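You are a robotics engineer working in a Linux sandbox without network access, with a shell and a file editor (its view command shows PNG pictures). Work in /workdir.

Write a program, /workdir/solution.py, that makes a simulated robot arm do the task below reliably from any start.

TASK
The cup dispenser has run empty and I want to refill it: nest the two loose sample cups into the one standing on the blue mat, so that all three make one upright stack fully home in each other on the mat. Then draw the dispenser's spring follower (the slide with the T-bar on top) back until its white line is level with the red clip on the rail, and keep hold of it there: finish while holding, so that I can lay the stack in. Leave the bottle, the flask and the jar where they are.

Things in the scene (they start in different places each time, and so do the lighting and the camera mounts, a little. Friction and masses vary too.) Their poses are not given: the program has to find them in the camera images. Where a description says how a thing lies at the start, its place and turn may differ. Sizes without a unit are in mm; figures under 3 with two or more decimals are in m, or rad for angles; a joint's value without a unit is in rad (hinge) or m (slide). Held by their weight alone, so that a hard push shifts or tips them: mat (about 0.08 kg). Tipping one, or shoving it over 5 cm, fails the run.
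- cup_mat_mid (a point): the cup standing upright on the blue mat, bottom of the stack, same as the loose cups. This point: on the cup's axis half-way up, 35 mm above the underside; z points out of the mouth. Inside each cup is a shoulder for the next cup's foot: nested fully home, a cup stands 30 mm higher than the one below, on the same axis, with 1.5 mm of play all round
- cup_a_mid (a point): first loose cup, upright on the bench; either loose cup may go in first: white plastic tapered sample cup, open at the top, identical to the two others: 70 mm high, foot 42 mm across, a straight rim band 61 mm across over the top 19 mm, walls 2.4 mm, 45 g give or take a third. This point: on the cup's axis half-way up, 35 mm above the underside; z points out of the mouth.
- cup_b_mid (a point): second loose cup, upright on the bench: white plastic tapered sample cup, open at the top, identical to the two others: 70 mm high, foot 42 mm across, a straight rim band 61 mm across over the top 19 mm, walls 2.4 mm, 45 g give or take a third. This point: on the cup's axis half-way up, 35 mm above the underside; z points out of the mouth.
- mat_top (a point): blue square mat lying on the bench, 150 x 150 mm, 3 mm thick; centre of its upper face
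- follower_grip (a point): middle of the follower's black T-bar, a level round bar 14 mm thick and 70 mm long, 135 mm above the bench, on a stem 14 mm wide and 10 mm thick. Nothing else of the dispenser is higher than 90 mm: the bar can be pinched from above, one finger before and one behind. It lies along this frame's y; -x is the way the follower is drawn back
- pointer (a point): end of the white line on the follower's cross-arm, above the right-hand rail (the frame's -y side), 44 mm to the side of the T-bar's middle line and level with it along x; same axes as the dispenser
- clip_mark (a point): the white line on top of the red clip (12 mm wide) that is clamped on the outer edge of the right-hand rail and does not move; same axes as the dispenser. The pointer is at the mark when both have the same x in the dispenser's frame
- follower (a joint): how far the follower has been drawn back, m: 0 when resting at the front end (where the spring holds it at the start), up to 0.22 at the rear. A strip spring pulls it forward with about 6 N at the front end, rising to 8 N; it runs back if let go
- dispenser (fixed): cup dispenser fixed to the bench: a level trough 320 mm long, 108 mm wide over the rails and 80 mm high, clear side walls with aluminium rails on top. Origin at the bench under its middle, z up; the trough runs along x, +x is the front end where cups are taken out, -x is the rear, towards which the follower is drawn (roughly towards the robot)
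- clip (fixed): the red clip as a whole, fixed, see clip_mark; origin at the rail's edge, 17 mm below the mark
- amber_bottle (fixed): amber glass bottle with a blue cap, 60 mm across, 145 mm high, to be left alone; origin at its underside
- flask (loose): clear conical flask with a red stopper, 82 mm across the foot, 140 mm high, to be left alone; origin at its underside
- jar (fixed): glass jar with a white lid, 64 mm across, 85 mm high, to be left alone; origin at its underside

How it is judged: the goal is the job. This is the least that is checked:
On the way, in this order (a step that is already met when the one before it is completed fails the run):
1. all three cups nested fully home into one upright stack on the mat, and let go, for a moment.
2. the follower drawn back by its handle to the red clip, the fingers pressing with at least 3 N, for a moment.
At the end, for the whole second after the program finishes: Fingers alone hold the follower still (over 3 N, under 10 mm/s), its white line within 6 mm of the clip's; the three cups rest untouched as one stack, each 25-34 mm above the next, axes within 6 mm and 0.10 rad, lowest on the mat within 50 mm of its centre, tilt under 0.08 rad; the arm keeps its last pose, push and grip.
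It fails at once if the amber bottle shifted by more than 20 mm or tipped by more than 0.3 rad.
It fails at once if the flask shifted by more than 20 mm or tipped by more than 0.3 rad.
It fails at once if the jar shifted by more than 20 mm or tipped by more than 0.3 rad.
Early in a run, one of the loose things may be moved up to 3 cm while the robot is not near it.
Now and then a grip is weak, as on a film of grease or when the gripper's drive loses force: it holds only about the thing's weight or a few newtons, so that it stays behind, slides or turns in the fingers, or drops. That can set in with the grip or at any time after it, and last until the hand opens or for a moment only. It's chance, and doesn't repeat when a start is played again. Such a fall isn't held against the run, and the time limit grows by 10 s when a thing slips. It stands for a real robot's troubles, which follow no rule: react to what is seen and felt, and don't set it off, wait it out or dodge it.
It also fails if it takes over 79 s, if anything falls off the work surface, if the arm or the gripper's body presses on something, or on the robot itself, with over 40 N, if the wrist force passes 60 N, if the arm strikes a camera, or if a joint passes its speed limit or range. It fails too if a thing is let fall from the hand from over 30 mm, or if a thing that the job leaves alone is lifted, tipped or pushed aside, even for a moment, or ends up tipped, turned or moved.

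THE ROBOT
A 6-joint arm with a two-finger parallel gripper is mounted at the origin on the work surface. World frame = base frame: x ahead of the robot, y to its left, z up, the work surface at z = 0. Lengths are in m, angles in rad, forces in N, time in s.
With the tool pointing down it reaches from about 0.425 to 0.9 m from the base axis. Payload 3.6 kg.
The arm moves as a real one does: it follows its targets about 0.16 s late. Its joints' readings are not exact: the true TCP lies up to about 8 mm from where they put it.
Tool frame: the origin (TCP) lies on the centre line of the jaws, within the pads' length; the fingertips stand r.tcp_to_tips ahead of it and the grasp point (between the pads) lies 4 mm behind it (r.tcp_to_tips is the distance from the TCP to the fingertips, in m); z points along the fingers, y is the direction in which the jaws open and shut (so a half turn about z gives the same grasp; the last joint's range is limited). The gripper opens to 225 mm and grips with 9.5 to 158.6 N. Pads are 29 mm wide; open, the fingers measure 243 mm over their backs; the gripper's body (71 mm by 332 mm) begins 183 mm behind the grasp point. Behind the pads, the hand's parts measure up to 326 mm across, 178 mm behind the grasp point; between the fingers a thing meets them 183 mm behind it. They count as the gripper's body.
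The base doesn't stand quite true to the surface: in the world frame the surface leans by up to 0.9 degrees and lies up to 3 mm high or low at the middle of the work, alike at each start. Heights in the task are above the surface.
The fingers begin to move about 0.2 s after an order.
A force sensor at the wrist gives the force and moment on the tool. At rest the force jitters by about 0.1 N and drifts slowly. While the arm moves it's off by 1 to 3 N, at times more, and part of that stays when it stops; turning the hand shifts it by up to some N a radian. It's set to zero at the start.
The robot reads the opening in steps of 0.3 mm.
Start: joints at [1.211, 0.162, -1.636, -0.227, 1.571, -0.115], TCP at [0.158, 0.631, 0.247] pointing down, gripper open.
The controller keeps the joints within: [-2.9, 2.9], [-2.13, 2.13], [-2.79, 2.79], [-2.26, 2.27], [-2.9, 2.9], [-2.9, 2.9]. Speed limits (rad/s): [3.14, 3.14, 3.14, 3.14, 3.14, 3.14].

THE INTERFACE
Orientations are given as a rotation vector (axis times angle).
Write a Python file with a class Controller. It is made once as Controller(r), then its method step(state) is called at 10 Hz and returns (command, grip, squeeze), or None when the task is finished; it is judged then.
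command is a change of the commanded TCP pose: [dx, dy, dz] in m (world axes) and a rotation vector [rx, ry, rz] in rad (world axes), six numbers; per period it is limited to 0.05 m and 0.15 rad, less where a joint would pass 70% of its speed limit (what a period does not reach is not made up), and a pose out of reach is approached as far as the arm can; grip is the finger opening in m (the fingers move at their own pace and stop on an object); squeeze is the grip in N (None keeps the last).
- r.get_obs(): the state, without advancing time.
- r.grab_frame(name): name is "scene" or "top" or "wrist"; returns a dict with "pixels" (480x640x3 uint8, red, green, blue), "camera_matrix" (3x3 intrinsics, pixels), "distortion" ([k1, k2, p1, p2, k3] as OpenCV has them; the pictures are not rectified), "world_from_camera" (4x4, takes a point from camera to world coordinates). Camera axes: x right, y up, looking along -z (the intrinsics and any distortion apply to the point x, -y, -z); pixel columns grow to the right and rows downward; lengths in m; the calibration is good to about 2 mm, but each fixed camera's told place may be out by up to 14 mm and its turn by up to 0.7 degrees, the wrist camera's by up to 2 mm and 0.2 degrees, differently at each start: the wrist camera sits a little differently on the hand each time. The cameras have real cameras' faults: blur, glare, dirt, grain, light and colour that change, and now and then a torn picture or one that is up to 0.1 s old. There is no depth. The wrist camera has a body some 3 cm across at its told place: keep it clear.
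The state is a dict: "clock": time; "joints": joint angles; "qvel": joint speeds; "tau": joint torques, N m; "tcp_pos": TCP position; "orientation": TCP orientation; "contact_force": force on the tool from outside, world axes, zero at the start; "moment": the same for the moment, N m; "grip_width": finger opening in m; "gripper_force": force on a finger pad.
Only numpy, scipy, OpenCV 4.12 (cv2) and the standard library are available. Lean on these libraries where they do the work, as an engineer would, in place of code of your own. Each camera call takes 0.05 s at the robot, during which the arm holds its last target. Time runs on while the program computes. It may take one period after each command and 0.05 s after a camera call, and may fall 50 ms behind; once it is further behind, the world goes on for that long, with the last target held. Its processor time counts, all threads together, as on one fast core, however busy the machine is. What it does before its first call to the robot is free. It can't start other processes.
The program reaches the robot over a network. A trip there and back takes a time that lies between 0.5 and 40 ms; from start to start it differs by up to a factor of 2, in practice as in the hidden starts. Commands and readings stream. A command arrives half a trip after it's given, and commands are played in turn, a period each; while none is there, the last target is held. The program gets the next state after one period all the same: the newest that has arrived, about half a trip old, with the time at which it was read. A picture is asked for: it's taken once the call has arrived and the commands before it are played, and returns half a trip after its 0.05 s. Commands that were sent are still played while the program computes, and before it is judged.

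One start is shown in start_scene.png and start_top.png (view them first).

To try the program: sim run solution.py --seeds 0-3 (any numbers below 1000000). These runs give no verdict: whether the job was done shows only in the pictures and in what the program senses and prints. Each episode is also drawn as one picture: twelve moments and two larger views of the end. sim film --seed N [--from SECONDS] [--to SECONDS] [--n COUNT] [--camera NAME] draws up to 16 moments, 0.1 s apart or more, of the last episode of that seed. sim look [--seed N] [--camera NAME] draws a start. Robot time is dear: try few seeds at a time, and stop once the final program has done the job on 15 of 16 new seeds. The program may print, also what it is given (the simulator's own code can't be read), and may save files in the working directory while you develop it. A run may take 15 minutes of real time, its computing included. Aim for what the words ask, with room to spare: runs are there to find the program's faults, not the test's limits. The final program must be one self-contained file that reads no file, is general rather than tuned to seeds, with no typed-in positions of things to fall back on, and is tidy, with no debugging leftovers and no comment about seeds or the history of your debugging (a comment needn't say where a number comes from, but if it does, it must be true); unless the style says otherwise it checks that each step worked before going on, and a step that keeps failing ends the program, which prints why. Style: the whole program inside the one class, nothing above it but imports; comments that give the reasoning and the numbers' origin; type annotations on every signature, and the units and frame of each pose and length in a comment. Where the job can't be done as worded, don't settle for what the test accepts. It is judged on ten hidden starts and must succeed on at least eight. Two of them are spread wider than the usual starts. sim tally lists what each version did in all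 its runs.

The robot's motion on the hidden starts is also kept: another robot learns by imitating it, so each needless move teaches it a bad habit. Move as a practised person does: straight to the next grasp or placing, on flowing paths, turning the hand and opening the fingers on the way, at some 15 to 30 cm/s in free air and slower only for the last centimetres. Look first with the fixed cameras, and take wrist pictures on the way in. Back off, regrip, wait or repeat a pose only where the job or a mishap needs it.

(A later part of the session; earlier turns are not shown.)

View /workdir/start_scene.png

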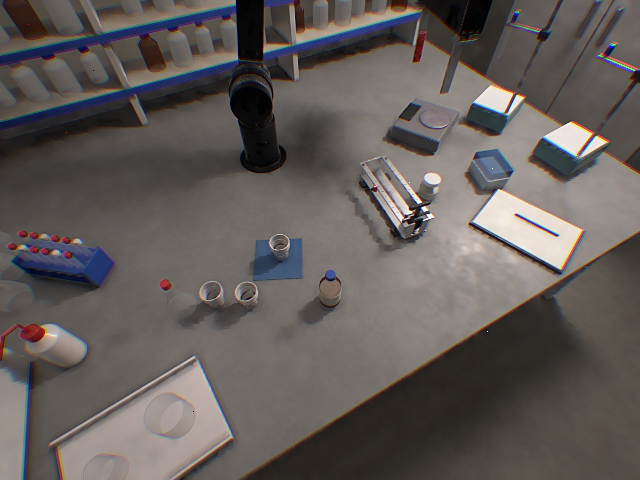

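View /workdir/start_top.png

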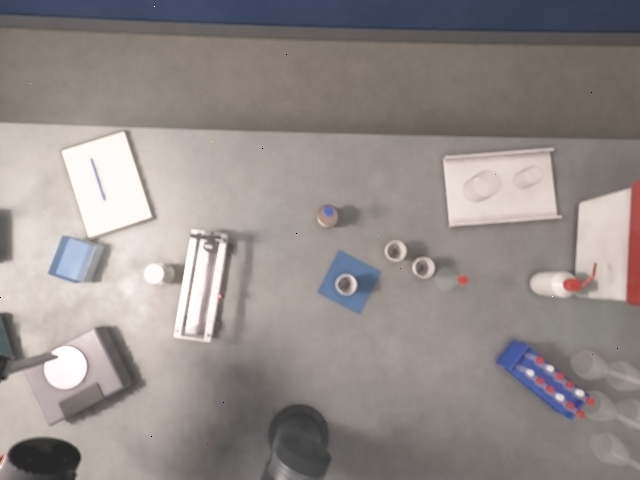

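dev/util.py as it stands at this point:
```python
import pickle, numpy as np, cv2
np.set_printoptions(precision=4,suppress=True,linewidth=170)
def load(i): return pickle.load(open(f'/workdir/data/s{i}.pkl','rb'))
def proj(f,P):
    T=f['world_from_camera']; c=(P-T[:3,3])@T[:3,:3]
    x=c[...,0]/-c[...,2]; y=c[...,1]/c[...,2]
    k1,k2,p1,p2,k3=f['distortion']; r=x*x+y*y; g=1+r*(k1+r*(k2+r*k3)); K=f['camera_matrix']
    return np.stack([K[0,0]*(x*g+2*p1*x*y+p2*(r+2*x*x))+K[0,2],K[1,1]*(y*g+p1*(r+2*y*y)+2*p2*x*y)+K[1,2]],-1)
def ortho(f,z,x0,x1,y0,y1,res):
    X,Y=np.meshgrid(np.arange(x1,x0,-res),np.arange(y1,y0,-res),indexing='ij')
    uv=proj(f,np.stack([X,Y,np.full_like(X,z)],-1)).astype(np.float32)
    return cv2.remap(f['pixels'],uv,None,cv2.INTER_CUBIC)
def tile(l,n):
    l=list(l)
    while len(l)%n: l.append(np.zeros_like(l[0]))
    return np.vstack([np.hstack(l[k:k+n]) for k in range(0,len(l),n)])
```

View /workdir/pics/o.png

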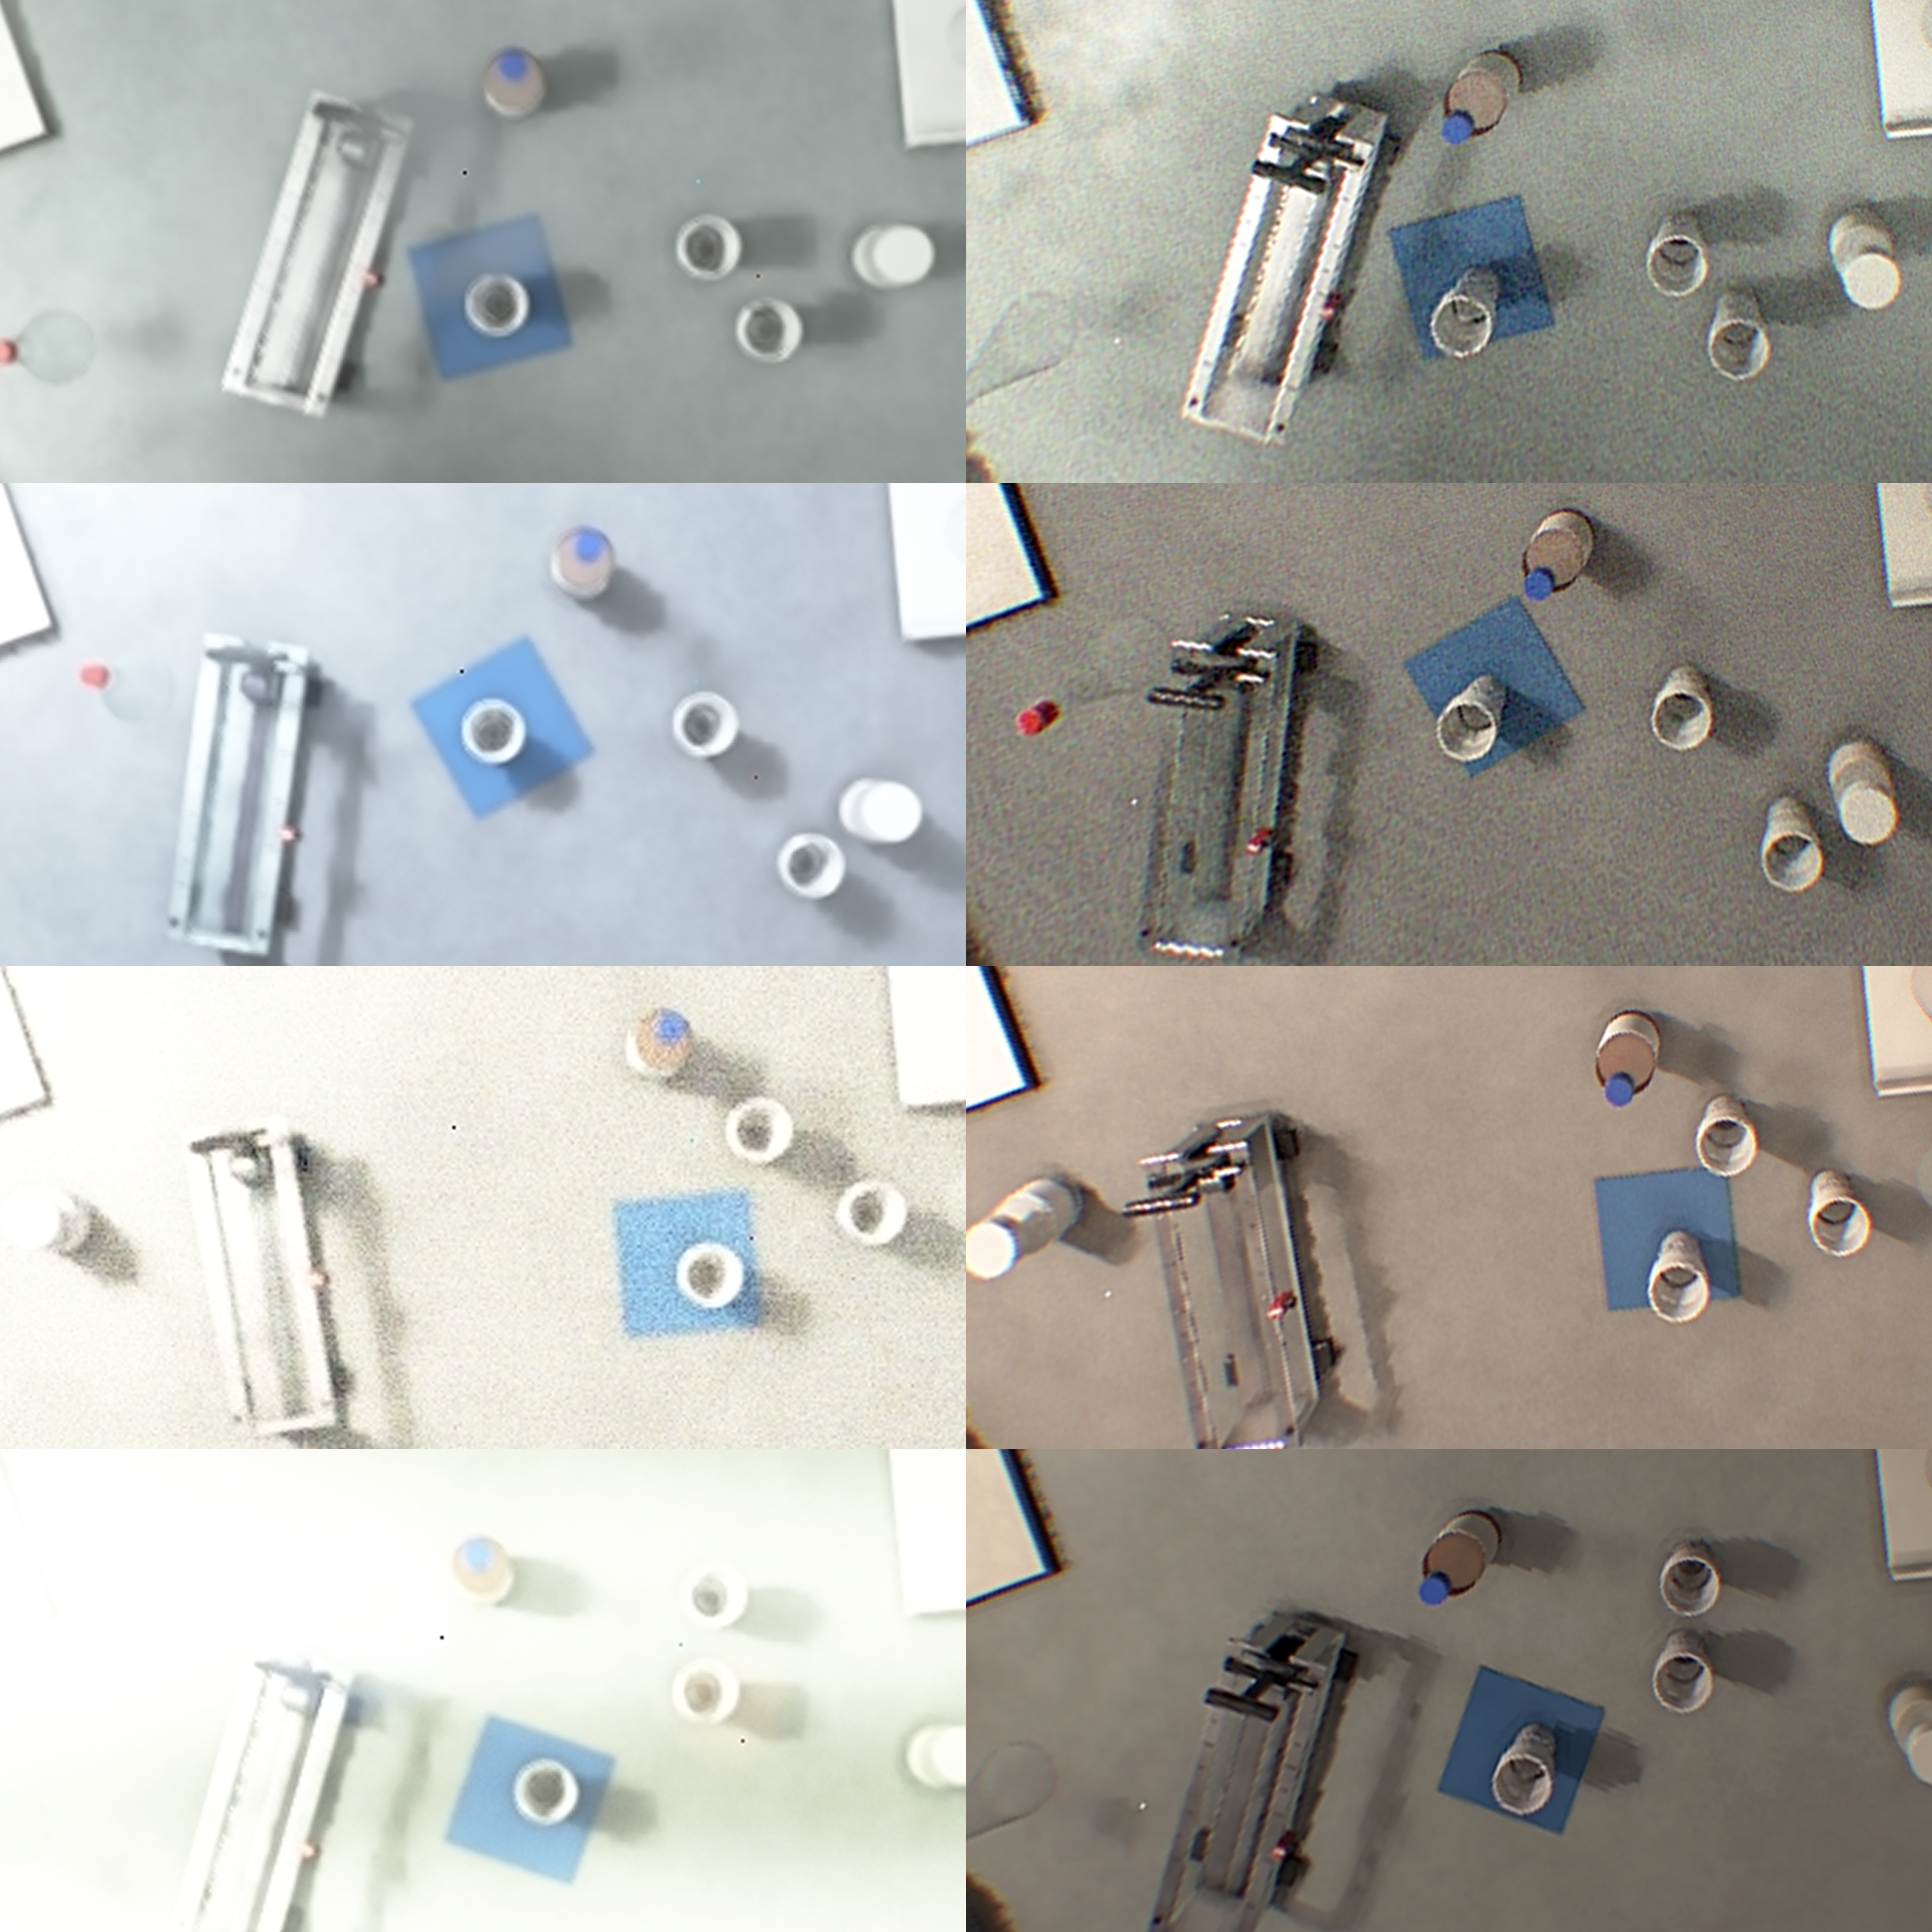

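```bash
cd /workdir; cat > dev/p1.py <<'E'
from util import *
import time
from scipy import ndimage as ndi
cv2.setNumThreads(1)
RES=0.002
def plan(f,z,c,half,res=RES,yaw=0.):
    # row = x, col = y
    n=np.round(np.array(half)/res).astype(int)
    ex=np.array([np.cos(yaw),np.sin(yaw),0])*res; ey=np.array([-np.sin(yaw),np.cos(yaw),0])*res
    o=np.array([c[0],c[1],z])-n[0]*ex-n[1]*ey
    T=f['world_from_camera']
    H=np.diag([1,-1,-1])@T[:3,:3].T@np.stack([ey,ex,o-T[:3,3]],1)
    m=cv2.initUndistortRectifyMap(f['camera_matrix'],np.asarray(f['distortion']),np.linalg.inv(H),np.eye(3),(2*n[1]+1,2*n[0]+1),cv2.CV_32FC1)
    return cv2.remap(f['pixels'],*m,cv2.INTER_LINEAR,borderMode=cv2.BORDER_REPLICATE).astype(np.float32)
def dirs(im,s):
    g=cv2.GaussianBlur(im.mean(2),(0,0),s)
    gx=cv2.Sobel(g,-1,0,1);gy=cv2.Sobel(g,-1,1,0);m=np.hypot(gx,gy)
    m+=3*np.median(m[::4,::4])+2
    return gx/m,gy/m
def ring(g,r):
    a=np.arange(-20,21)*RES;X,Y=np.meshgrid(a,a,indexing='ij');R=np.hypot(X,Y)+1e-9
    w=np.exp(-.5*((R-r)/0.0015)**2);w/=w.sum()
    return cv2.filter2D(g[0],-1,w*X/R)+cv2.filter2D(g[1],-1,w*Y/R)
C=np.array([0.55,0]);HALF=(0.36,0.66)
if __name__=='__main__':
  l=[]
  for i in range(12):
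    d=load(i);t=time.time()
    S=[];ims=[]
    for n,ri in(('top',0.02),('scene',0.025)):
        im=plan(d[n][0],0.07,C,HALF);g=dirs(im,0.8);ims.append(im)
        o=-ring(g,0.0325);ii=ring(g,ri)
        s=np.sqrt(np.maximum(o,0)*np.maximum(ii,0));S.append(s)
        pk=np.argwhere(s==cv2.dilate(s,np.ones((21,21))));pk=pk[np.argsort(-s[tuple(pk.T)])][:5]
        print(i,n,[(tuple(int(v) for v in p),round(float(s[tuple(p)]),2)) for p in pk])
    print(time.time()-t)
E
python3 dev/p1.py
```

```text
0 top [((147, 323), 0.84), ((177, 214), 0.83), ((134, 183), 0.77), ((109, 430), 0.34), ((113, 449), 0.33)]
0 scene [((135, 325), 0.68), ((167, 213), 0.62), ((123, 181), 0.6), ((98, 452), 0.24), ((206, 394), 0.23)]
0.1660773754119873
1 top [((113, 292), 0.88), ((136, 150), 0.83), ((223, 246), 0.8), ((68, 448), 0.41), ((174, 657), 0.34)]
1 scene [((232, 236), 0.71), ((123, 282), 0.67), ((146, 139), 0.58), ((52, 644), 0.26), ((276, 318), 0.25)]
0.15339040756225586
2 top [((129, 260), 0.74), ((164, 201), 0.71), ((171, 134), 0.7), ((261, 319), 0.28), ((202, 408), 0.23)]
2 scene [((121, 263), 0.78), ((158, 205), 0.76), ((166, 138), 0.67), ((223, 418), 0.28), ((263, 318), 0.26)]
0.14081335067749023
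3 top [((150, 242), 0.82), ((169, 115), 0.78), ((190, 159), 0.76), ((100, 451), 0.37), ((212, 458), 0.36)]
3 scene [((150, 246), 0.74), ((191, 164), 0.71), ((171, 121), 0.67), ((272, 332), 0.24), ((224, 446), 0.24)]
0.14247465133666992
4 top [((134, 282), 0.85), ((116, 192), 0.84), ((191, 242), 0.76), ((91, 487), 0.33), ((87, 467), 0.3)]
4 scene [((130, 281), 0.8), ((190, 240), 0.76), ((114, 188), 0.71), ((211, 457), 0.27), ((178, 463), 0.27)]
0.15338683128356934
5 top [((177, 325), 0.89), ((181, 216), 0.86), ((108, 160), 0.85), ((208, 437), 0.36), ((27, 3), 0.33)]
5 scene [((176, 322), 0.63), ((182, 211), 0.58), ((109, 153), 0.53), ((203, 436), 0.23), ((206, 463), 0.22)]
0.14819908142089844
6 top [((187, 288), 0.68), ((176, 208), 0.64), ((213, 167), 0.63), ((169, 416), 0.25), ((171, 441), 0.23)]
6 scene [((217, 169), 0.58), ((190, 291), 0.57), ((180, 211), 0.54), ((167, 417), 0.26), ((130, 115), 0.23)]
0.1370391845703125
7 top [((148, 234), 0.82), ((189, 119), 0.82), ((175, 319), 0.8), ((261, 279), 0.36), ((173, 381), 0.3)]
7 scene [((171, 325), 0.79), ((143, 239), 0.76), ((183, 123), 0.7), ((247, 389), 0.27), ((233, 392), 0.27)]
0.14134955406188965
8 top [((109, 206), 0.84), ((185, 124), 0.79), ((204, 172), 0.78), ((279, 249), 0.36), ((229, 463), 0.28)]
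8 scene [((213, 173), 0.77), ((118, 206), 0.71), ((194, 125), 0.67), ((245, 449), 0.3), ((196, 637), 0.23)]
0.1441335678100586
9 top [((145, 213), 0.75), ((221, 188), 0.7), ((178, 129), 0.66), ((80, 424), 0.32), ((264, 241), 0.32)]
9 scene [((211, 187), 0.71), ((135, 212), 0.7), ((170, 128), 0.65), ((196, 447), 0.27), ((179, 653), 0.26)]
0.1424846649169922
10 top [((187, 289), 0.86), ((100, 166), 0.79), ((170, 146), 0.75), ((257, 237), 0.31), ((28, 3), 0.31)]
10 scene [((188, 294), 0.81), ((173, 149), 0.69), ((103, 169), 0.68), ((187, 656), 0.3), ((261, 390), 0.28)]
0.14307332038879395
11 top [((128, 298), 0.91), ((180, 215), 0.78), ((230, 211), 0.65), ((25, 0), 0.28), ((345, 69), 0.27)]
11 scene [((234, 206), 0.75), ((131, 293), 0.74), ((184, 210), 0.72), ((180, 409), 0.3), ((97, 453), 0.28)]
0.14711380004882812
```

```bash
cd /workdir; cat > dev/o2.py <<'E'
from p1 import *
l=[]
for i in range(12):
    d=load(i)
    im=plan(d['top'][0],0.08,(0.53,0.28),(0.25,0.2),0.001)
    # heading by eye-free estimate
    l.append(np.hstack([plan(d[n][0],0.08,(0.53,0.25),(0.24,0.16),0.001)[::-1,::-1,::-1] for n in('top','scene')]).astype(np.uint8))
cv2.imwrite('pics/o.png',tile(l,3))
E
python3 dev/o2.py
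```

View /workdir/pics/o.png

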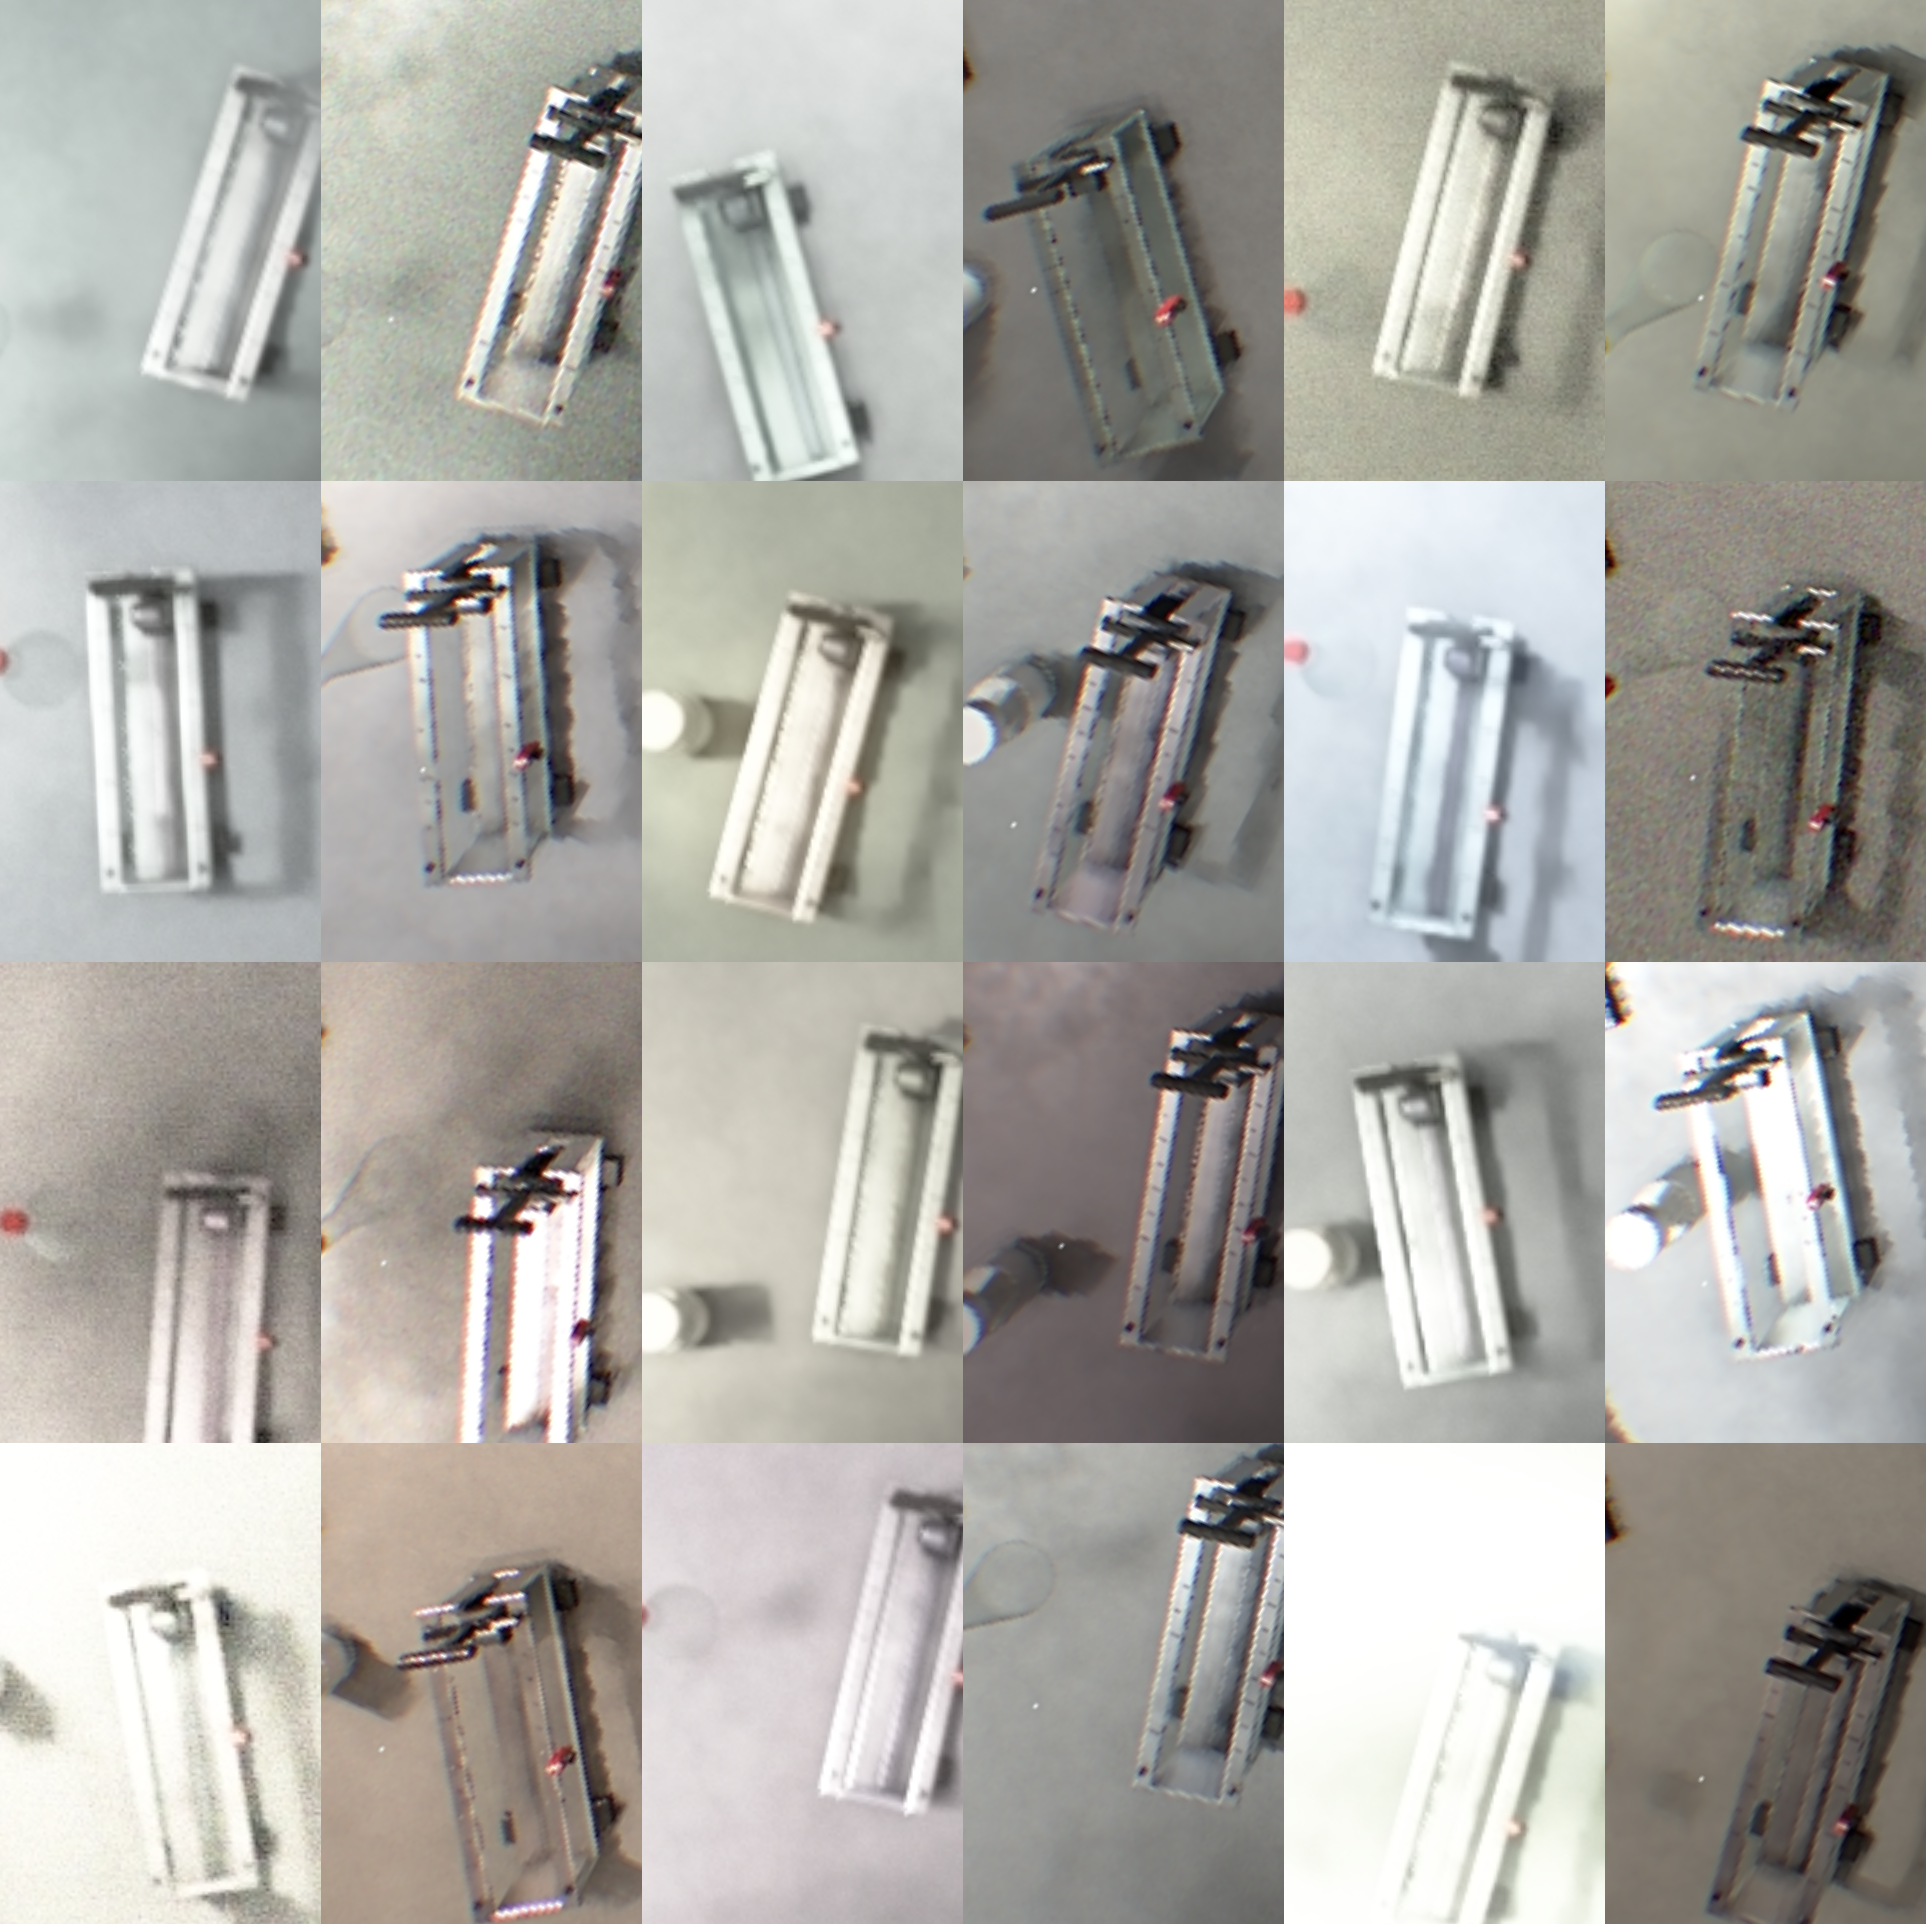

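```bash
cd /workdir; cat > dev/p2.py <<'E'
from p1 import *
def peaks(s,n,rad=20):
    pk=np.argwhere((s==cv2.dilate(s,np.ones((2*rad+1,)*2)))&(s>0));return pk[np.argsort(-s[tuple(pk.T)])][:n]
def xy(p): return C-np.array(HALF)+p*RES
def chroma(im):
    im=cv2.GaussianBlur(im,(0,0),1.2)
    im=im/np.median(im[::6,::6].reshape(-1,3),0)
    s=im.sum(2)/3+0.25
    r,g,b=cv2.split(im)
    return (r-np.maximum(g,b))/s,(b-np.maximum(r,g))/s,(b-r)/s
def spot(m,r):
    s=r/RES/1.6
    return np.maximum(cv2.GaussianBlur(m,(0,0),s*.7)-cv2.GaussianBlur(m,(0,0),s*2),0)
def survey(fr,verbose=False):
    S=[];O=[];ims=[]
    for f,ri in zip(fr,(0.02,0.025)):
        im=plan(f,0.07,C,HALF);g=dirs(im,0.8);ims.append(im)
        o=np.maximum(-ring(g,0.0325),0);ii=np.maximum(ring(g,ri),0)
        S.append(np.sqrt(o*ii));O.append(o)
    m=32
    cc=cv2.matchTemplate(S[1]**3,S[0][m:-m,m:-m]**3,cv2.TM_CCORR)
    sh=(np.array(np.unravel_index(cc.argmax(),cc.shape))-m)*RES
    fr=[dict(f) for f in fr]
    for f,s in zip(fr,(.5,-.5)):
        f['world_from_camera']=f['world_from_camera'].copy();f['world_from_camera'][:2,3]+=s*sh
    def mv(a,s): return ndi.shift(a,s*sh/RES,order=0)
    def both(a,b,k=7):
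        a,b=[cv2.GaussianBlur(cv2.dilate(x,np.ones((k,k))),(0,0),2) for x in(a,b)]
        return np.sqrt(a*b)
    s=both(mv(S[0],.5),mv(S[1],-.5),5);pk=peaks(s,4)
    out={'cups':xy(pk[:3]),'cs':s[tuple(pk.T)],'sh':sh}
    hi=[chroma(plan(f,0.135,C,HALF)) for f in fr]
    lo=[chroma(plan(f,0.088,C,HALF)) for f in fr]
    for name,maps,r in(('bottle',[h[1] for h in hi],.014),('flask',[h[0] for h in hi],.013),('clip',[h[0] for h in lo],.007)):
        s=both(*[spot(x,r) for x in maps]);pk=peaks(s,4,10);out[name]=xy(pk);out[name+'_s']=s[tuple(pk.T)]
    s=both(*[np.maximum(-ring(dirs(plan(f,0.085,C,HALF),.8),.032),0) for f in fr],5);pk=peaks(s,7)
    keep=[p for p in pk if np.linalg.norm(out['cups']-xy(p),axis=1).min()>.04];pk=np.array(keep)
    out['jar']=xy(pk);out['jar_s']=s[tuple(pk.T)]
    return out,fr
if __name__=='__main__':
  for i in range(12):
    d=load(i);t=time.time();o,fr=survey([d['top'][0],d['scene'][0]])
    print(i,o['sh'],o['cs'],time.time()-t)
    for n in('bottle','flask','clip','jar'): print('   ',n,' '.join('(%.3f %.3f: %.3f)'%(*p,s) for p,s in zip(o[n],o[n+'_s'])))
E
python3 dev/p2.py
```

```text
0 [-0.022  0.   ] [0.6792 0.6489 0.6116 0.2126] 0.4700438976287842
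    bottle (0.706 -0.030: 0.269) (0.292 -0.594: 0.149) (0.234 -0.660: 0.125) (0.288 -0.632: 0.115)
    flask (0.208 -0.660: 0.226) (0.430 0.468: 0.206) (0.296 -0.660: 0.128) (0.300 -0.566: 0.119)
    clip (0.308 -0.660: 0.118) (0.268 -0.660: 0.118) (0.224 -0.650: 0.114) (0.504 0.112: 0.105)
    jar (0.526 -0.432: 0.617) (0.604 0.172: 0.388) (0.406 0.234: 0.388) (0.282 0.604: 0.380)
1 [ 0.02 -0.02] [0.7084 0.6947 0.6303 0.2302] 0.46617650985717773
    bottle (0.730 -0.012: 0.258) (0.240 -0.660: 0.218) (0.306 -0.580: 0.157) (0.190 -0.648: 0.141)
    flask (0.272 -0.660: 0.460) (0.216 -0.660: 0.400) (0.560 -0.370: 0.376) (0.310 -0.552: 0.130)
    clip (0.552 -0.378: 0.172) (0.268 -0.660: 0.129) (0.456 0.212: 0.126) (0.242 -0.626: 0.120)
    jar (0.418 0.490: 0.684) (0.770 -0.526: 0.317) (0.600 -0.360: 0.289) (0.870 0.570: 0.285)
2 [-0.012  0.008] [0.6973 0.674  0.633  0.1682] 0.45004844665527344
    bottle (0.710 -0.018: 0.323) (0.246 -0.660: 0.174) (0.308 -0.584: 0.155) (0.302 -0.622: 0.143)
    flask (0.276 -0.660: 0.421) (0.218 -0.660: 0.340) (0.458 0.388: 0.287) (0.312 -0.556: 0.127)
    clip (0.274 -0.660: 0.145) (0.708 0.004: 0.135) (0.448 0.408: 0.122) (0.510 0.170: 0.120)
    jar (0.470 -0.486: 0.642) (0.494 0.132: 0.367) (0.608 0.236: 0.332) (0.582 0.110: 0.331)
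3 [0.002 0.01 ] [0.7091 0.6759 0.6676 0.2227] 0.4453613758087158
    bottle (0.734 -0.010: 0.270) (0.306 -0.600: 0.147) (0.304 -0.634: 0.129) (0.254 -0.660: 0.106)
    flask (0.586 0.398: 0.219) (0.228 -0.660: 0.190) (0.312 -0.660: 0.149) (0.308 -0.572: 0.121)
    clip (0.578 0.418: 0.136) (0.242 -0.646: 0.113) (0.320 -0.660: 0.109) (0.502 0.196: 0.104)
    jar (0.404 -0.476: 0.627) (0.774 -0.542: 0.357) (0.392 0.158: 0.349) (0.544 0.646: 0.320)
4 [-0.006 -0.004] [0.7556 0.6895 0.6836 0.2036] 0.43483471870422363
    bottle (0.704 -0.016: 0.284) (0.288 -0.594: 0.159) (0.228 -0.660: 0.140) (0.284 -0.628: 0.128)
    flask (0.460 -0.518: 0.433) (0.202 -0.660: 0.250) (0.292 -0.564: 0.124) (0.272 -0.660: 0.123)
    clip (0.448 -0.532: 0.275) (0.254 -0.648: 0.165) (0.468 0.194: 0.127) (0.300 -0.660: 0.116)
    jar (0.524 0.400: 0.593) (0.534 0.130: 0.447) (0.460 0.150: 0.441) (0.562 0.258: 0.373)
5 [ 0.002 -0.008] [0.6734 0.6494 0.6021 0.2035] 0.4264709949493408
    bottle (0.722 -0.106: 0.265) (0.300 -0.596: 0.168) (0.298 -0.632: 0.127) (0.240 -0.660: 0.120)
    flask (0.590 0.380: 0.287) (0.212 -0.660: 0.238) (0.304 -0.660: 0.149) (0.310 -0.566: 0.131)
    clip (0.270 -0.660: 0.171) (0.228 -0.652: 0.136) (0.442 0.192: 0.135) (0.316 -0.660: 0.118)
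    jar (0.462 -0.424: 0.657) (0.248 0.560: 0.277) (0.606 0.208: 0.269) (0.546 0.258: 0.257)
6 [0.006 0.006] [0.5642 0.5481 0.5278 0.2079] 0.45464348793029785
    bottle (0.808 -0.032: 0.293) (0.306 -0.602: 0.141) (0.302 -0.636: 0.114) (0.252 -0.660: 0.090)
    flask (0.516 0.374: 0.322) (0.228 -0.656: 0.167) (0.314 -0.660: 0.152) (0.304 -0.574: 0.118)
    clip (0.502 0.404: 0.201) (0.404 0.144: 0.124) (0.814 -0.012: 0.111) (0.242 -0.646: 0.097)
    jar (0.408 -0.440: 0.505) (0.284 0.588: 0.374) (0.230 0.558: 0.308) (0.508 0.176: 0.274)
7 [-0.01  0.01] [0.7233 0.722  0.6899 0.2254] 0.4556455612182617
    bottle (0.712 -0.100: 0.318) (0.296 -0.592: 0.163) (0.236 -0.660: 0.152) (0.190 -0.644: 0.132)
    flask (0.436 -0.512: 0.440) (0.210 -0.660: 0.375) (0.266 -0.660: 0.329) (0.300 -0.562: 0.133)
    clip (0.422 -0.524: 0.165) (0.270 -0.660: 0.135) (0.510 0.110: 0.114) (0.712 -0.078: 0.112)
    jar (0.408 0.410: 0.598) (0.594 0.054: 0.414) (0.618 0.178: 0.404) (0.524 0.066: 0.381)
8 [0.016 0.002] [0.7146 0.7119 0.6774 0.2431] 0.4535856246948242
    bottle (0.760 -0.166: 0.283) (0.310 -0.598: 0.136) (0.306 -0.634: 0.121) (0.256 -0.660: 0.094)
    flask (0.486 -0.476: 0.395) (0.232 -0.656: 0.192) (0.314 -0.660: 0.136) (0.314 -0.570: 0.112)
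    clip (0.474 -0.486: 0.183) (0.246 -0.644: 0.103) (0.324 -0.660: 0.102) (0.756 -0.146: 0.094)
    jar (0.482 0.386: 0.518) (0.778 -0.546: 0.342) (0.558 0.628: 0.338) (0.596 0.304: 0.289)
9 [-0.018 -0.002] [0.6649 0.651  0.6033 0.2362] 0.4822721481323242
    bottle (0.710 -0.184: 0.262) (0.242 -0.660: 0.181) (0.306 -0.586: 0.157) (0.302 -0.622: 0.144)
    flask (0.272 -0.660: 0.420) (0.216 -0.660: 0.387) (0.552 -0.542: 0.318) (0.306 -0.558: 0.130)
    clip (0.542 -0.556: 0.170) (0.272 -0.660: 0.131) (0.314 -0.660: 0.107) (0.242 -0.632: 0.106)
    jar (0.526 0.468: 0.365) (0.252 0.576: 0.332) (0.544 -0.324: 0.260) (0.836 -0.448: 0.259)
10 [0.004 0.008] [0.7593 0.6719 0.6575 0.24  ] 0.46027135848999023
    bottle (0.710 -0.188: 0.299) (0.238 -0.660: 0.207) (0.302 -0.584: 0.155) (0.190 -0.644: 0.147)
    flask (0.268 -0.660: 0.493) (0.212 -0.660: 0.420) (0.600 0.398: 0.225) (0.304 -0.556: 0.125)
    clip (0.588 0.428: 0.132) (0.266 -0.660: 0.132) (0.544 0.092: 0.107) (0.310 -0.660: 0.107)
    jar (0.462 -0.472: 0.663) (0.648 0.158: 0.419) (0.624 0.036: 0.396) (0.512 0.056: 0.350)
11 [ 0.008 -0.01 ] [0.7549 0.6926 0.6409 0.1822] 0.4582250118255615
    bottle (0.680 -0.002: 0.171) (0.294 -0.600: 0.107) (0.466 -0.114: 0.102) (0.288 -0.638: 0.088)
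    flask (0.408 0.506: 0.137) (0.216 -0.660: 0.134) (0.298 -0.660: 0.128) (0.294 -0.570: 0.101)
    clip (0.308 -0.660: 0.110) (0.234 -0.640: 0.099) (0.198 -0.632: 0.083) (0.394 0.538: 0.082)
    jar (0.486 -0.496: 0.665) (0.496 0.094: 0.436) (0.392 0.126: 0.430) (0.528 0.168: 0.317)
```

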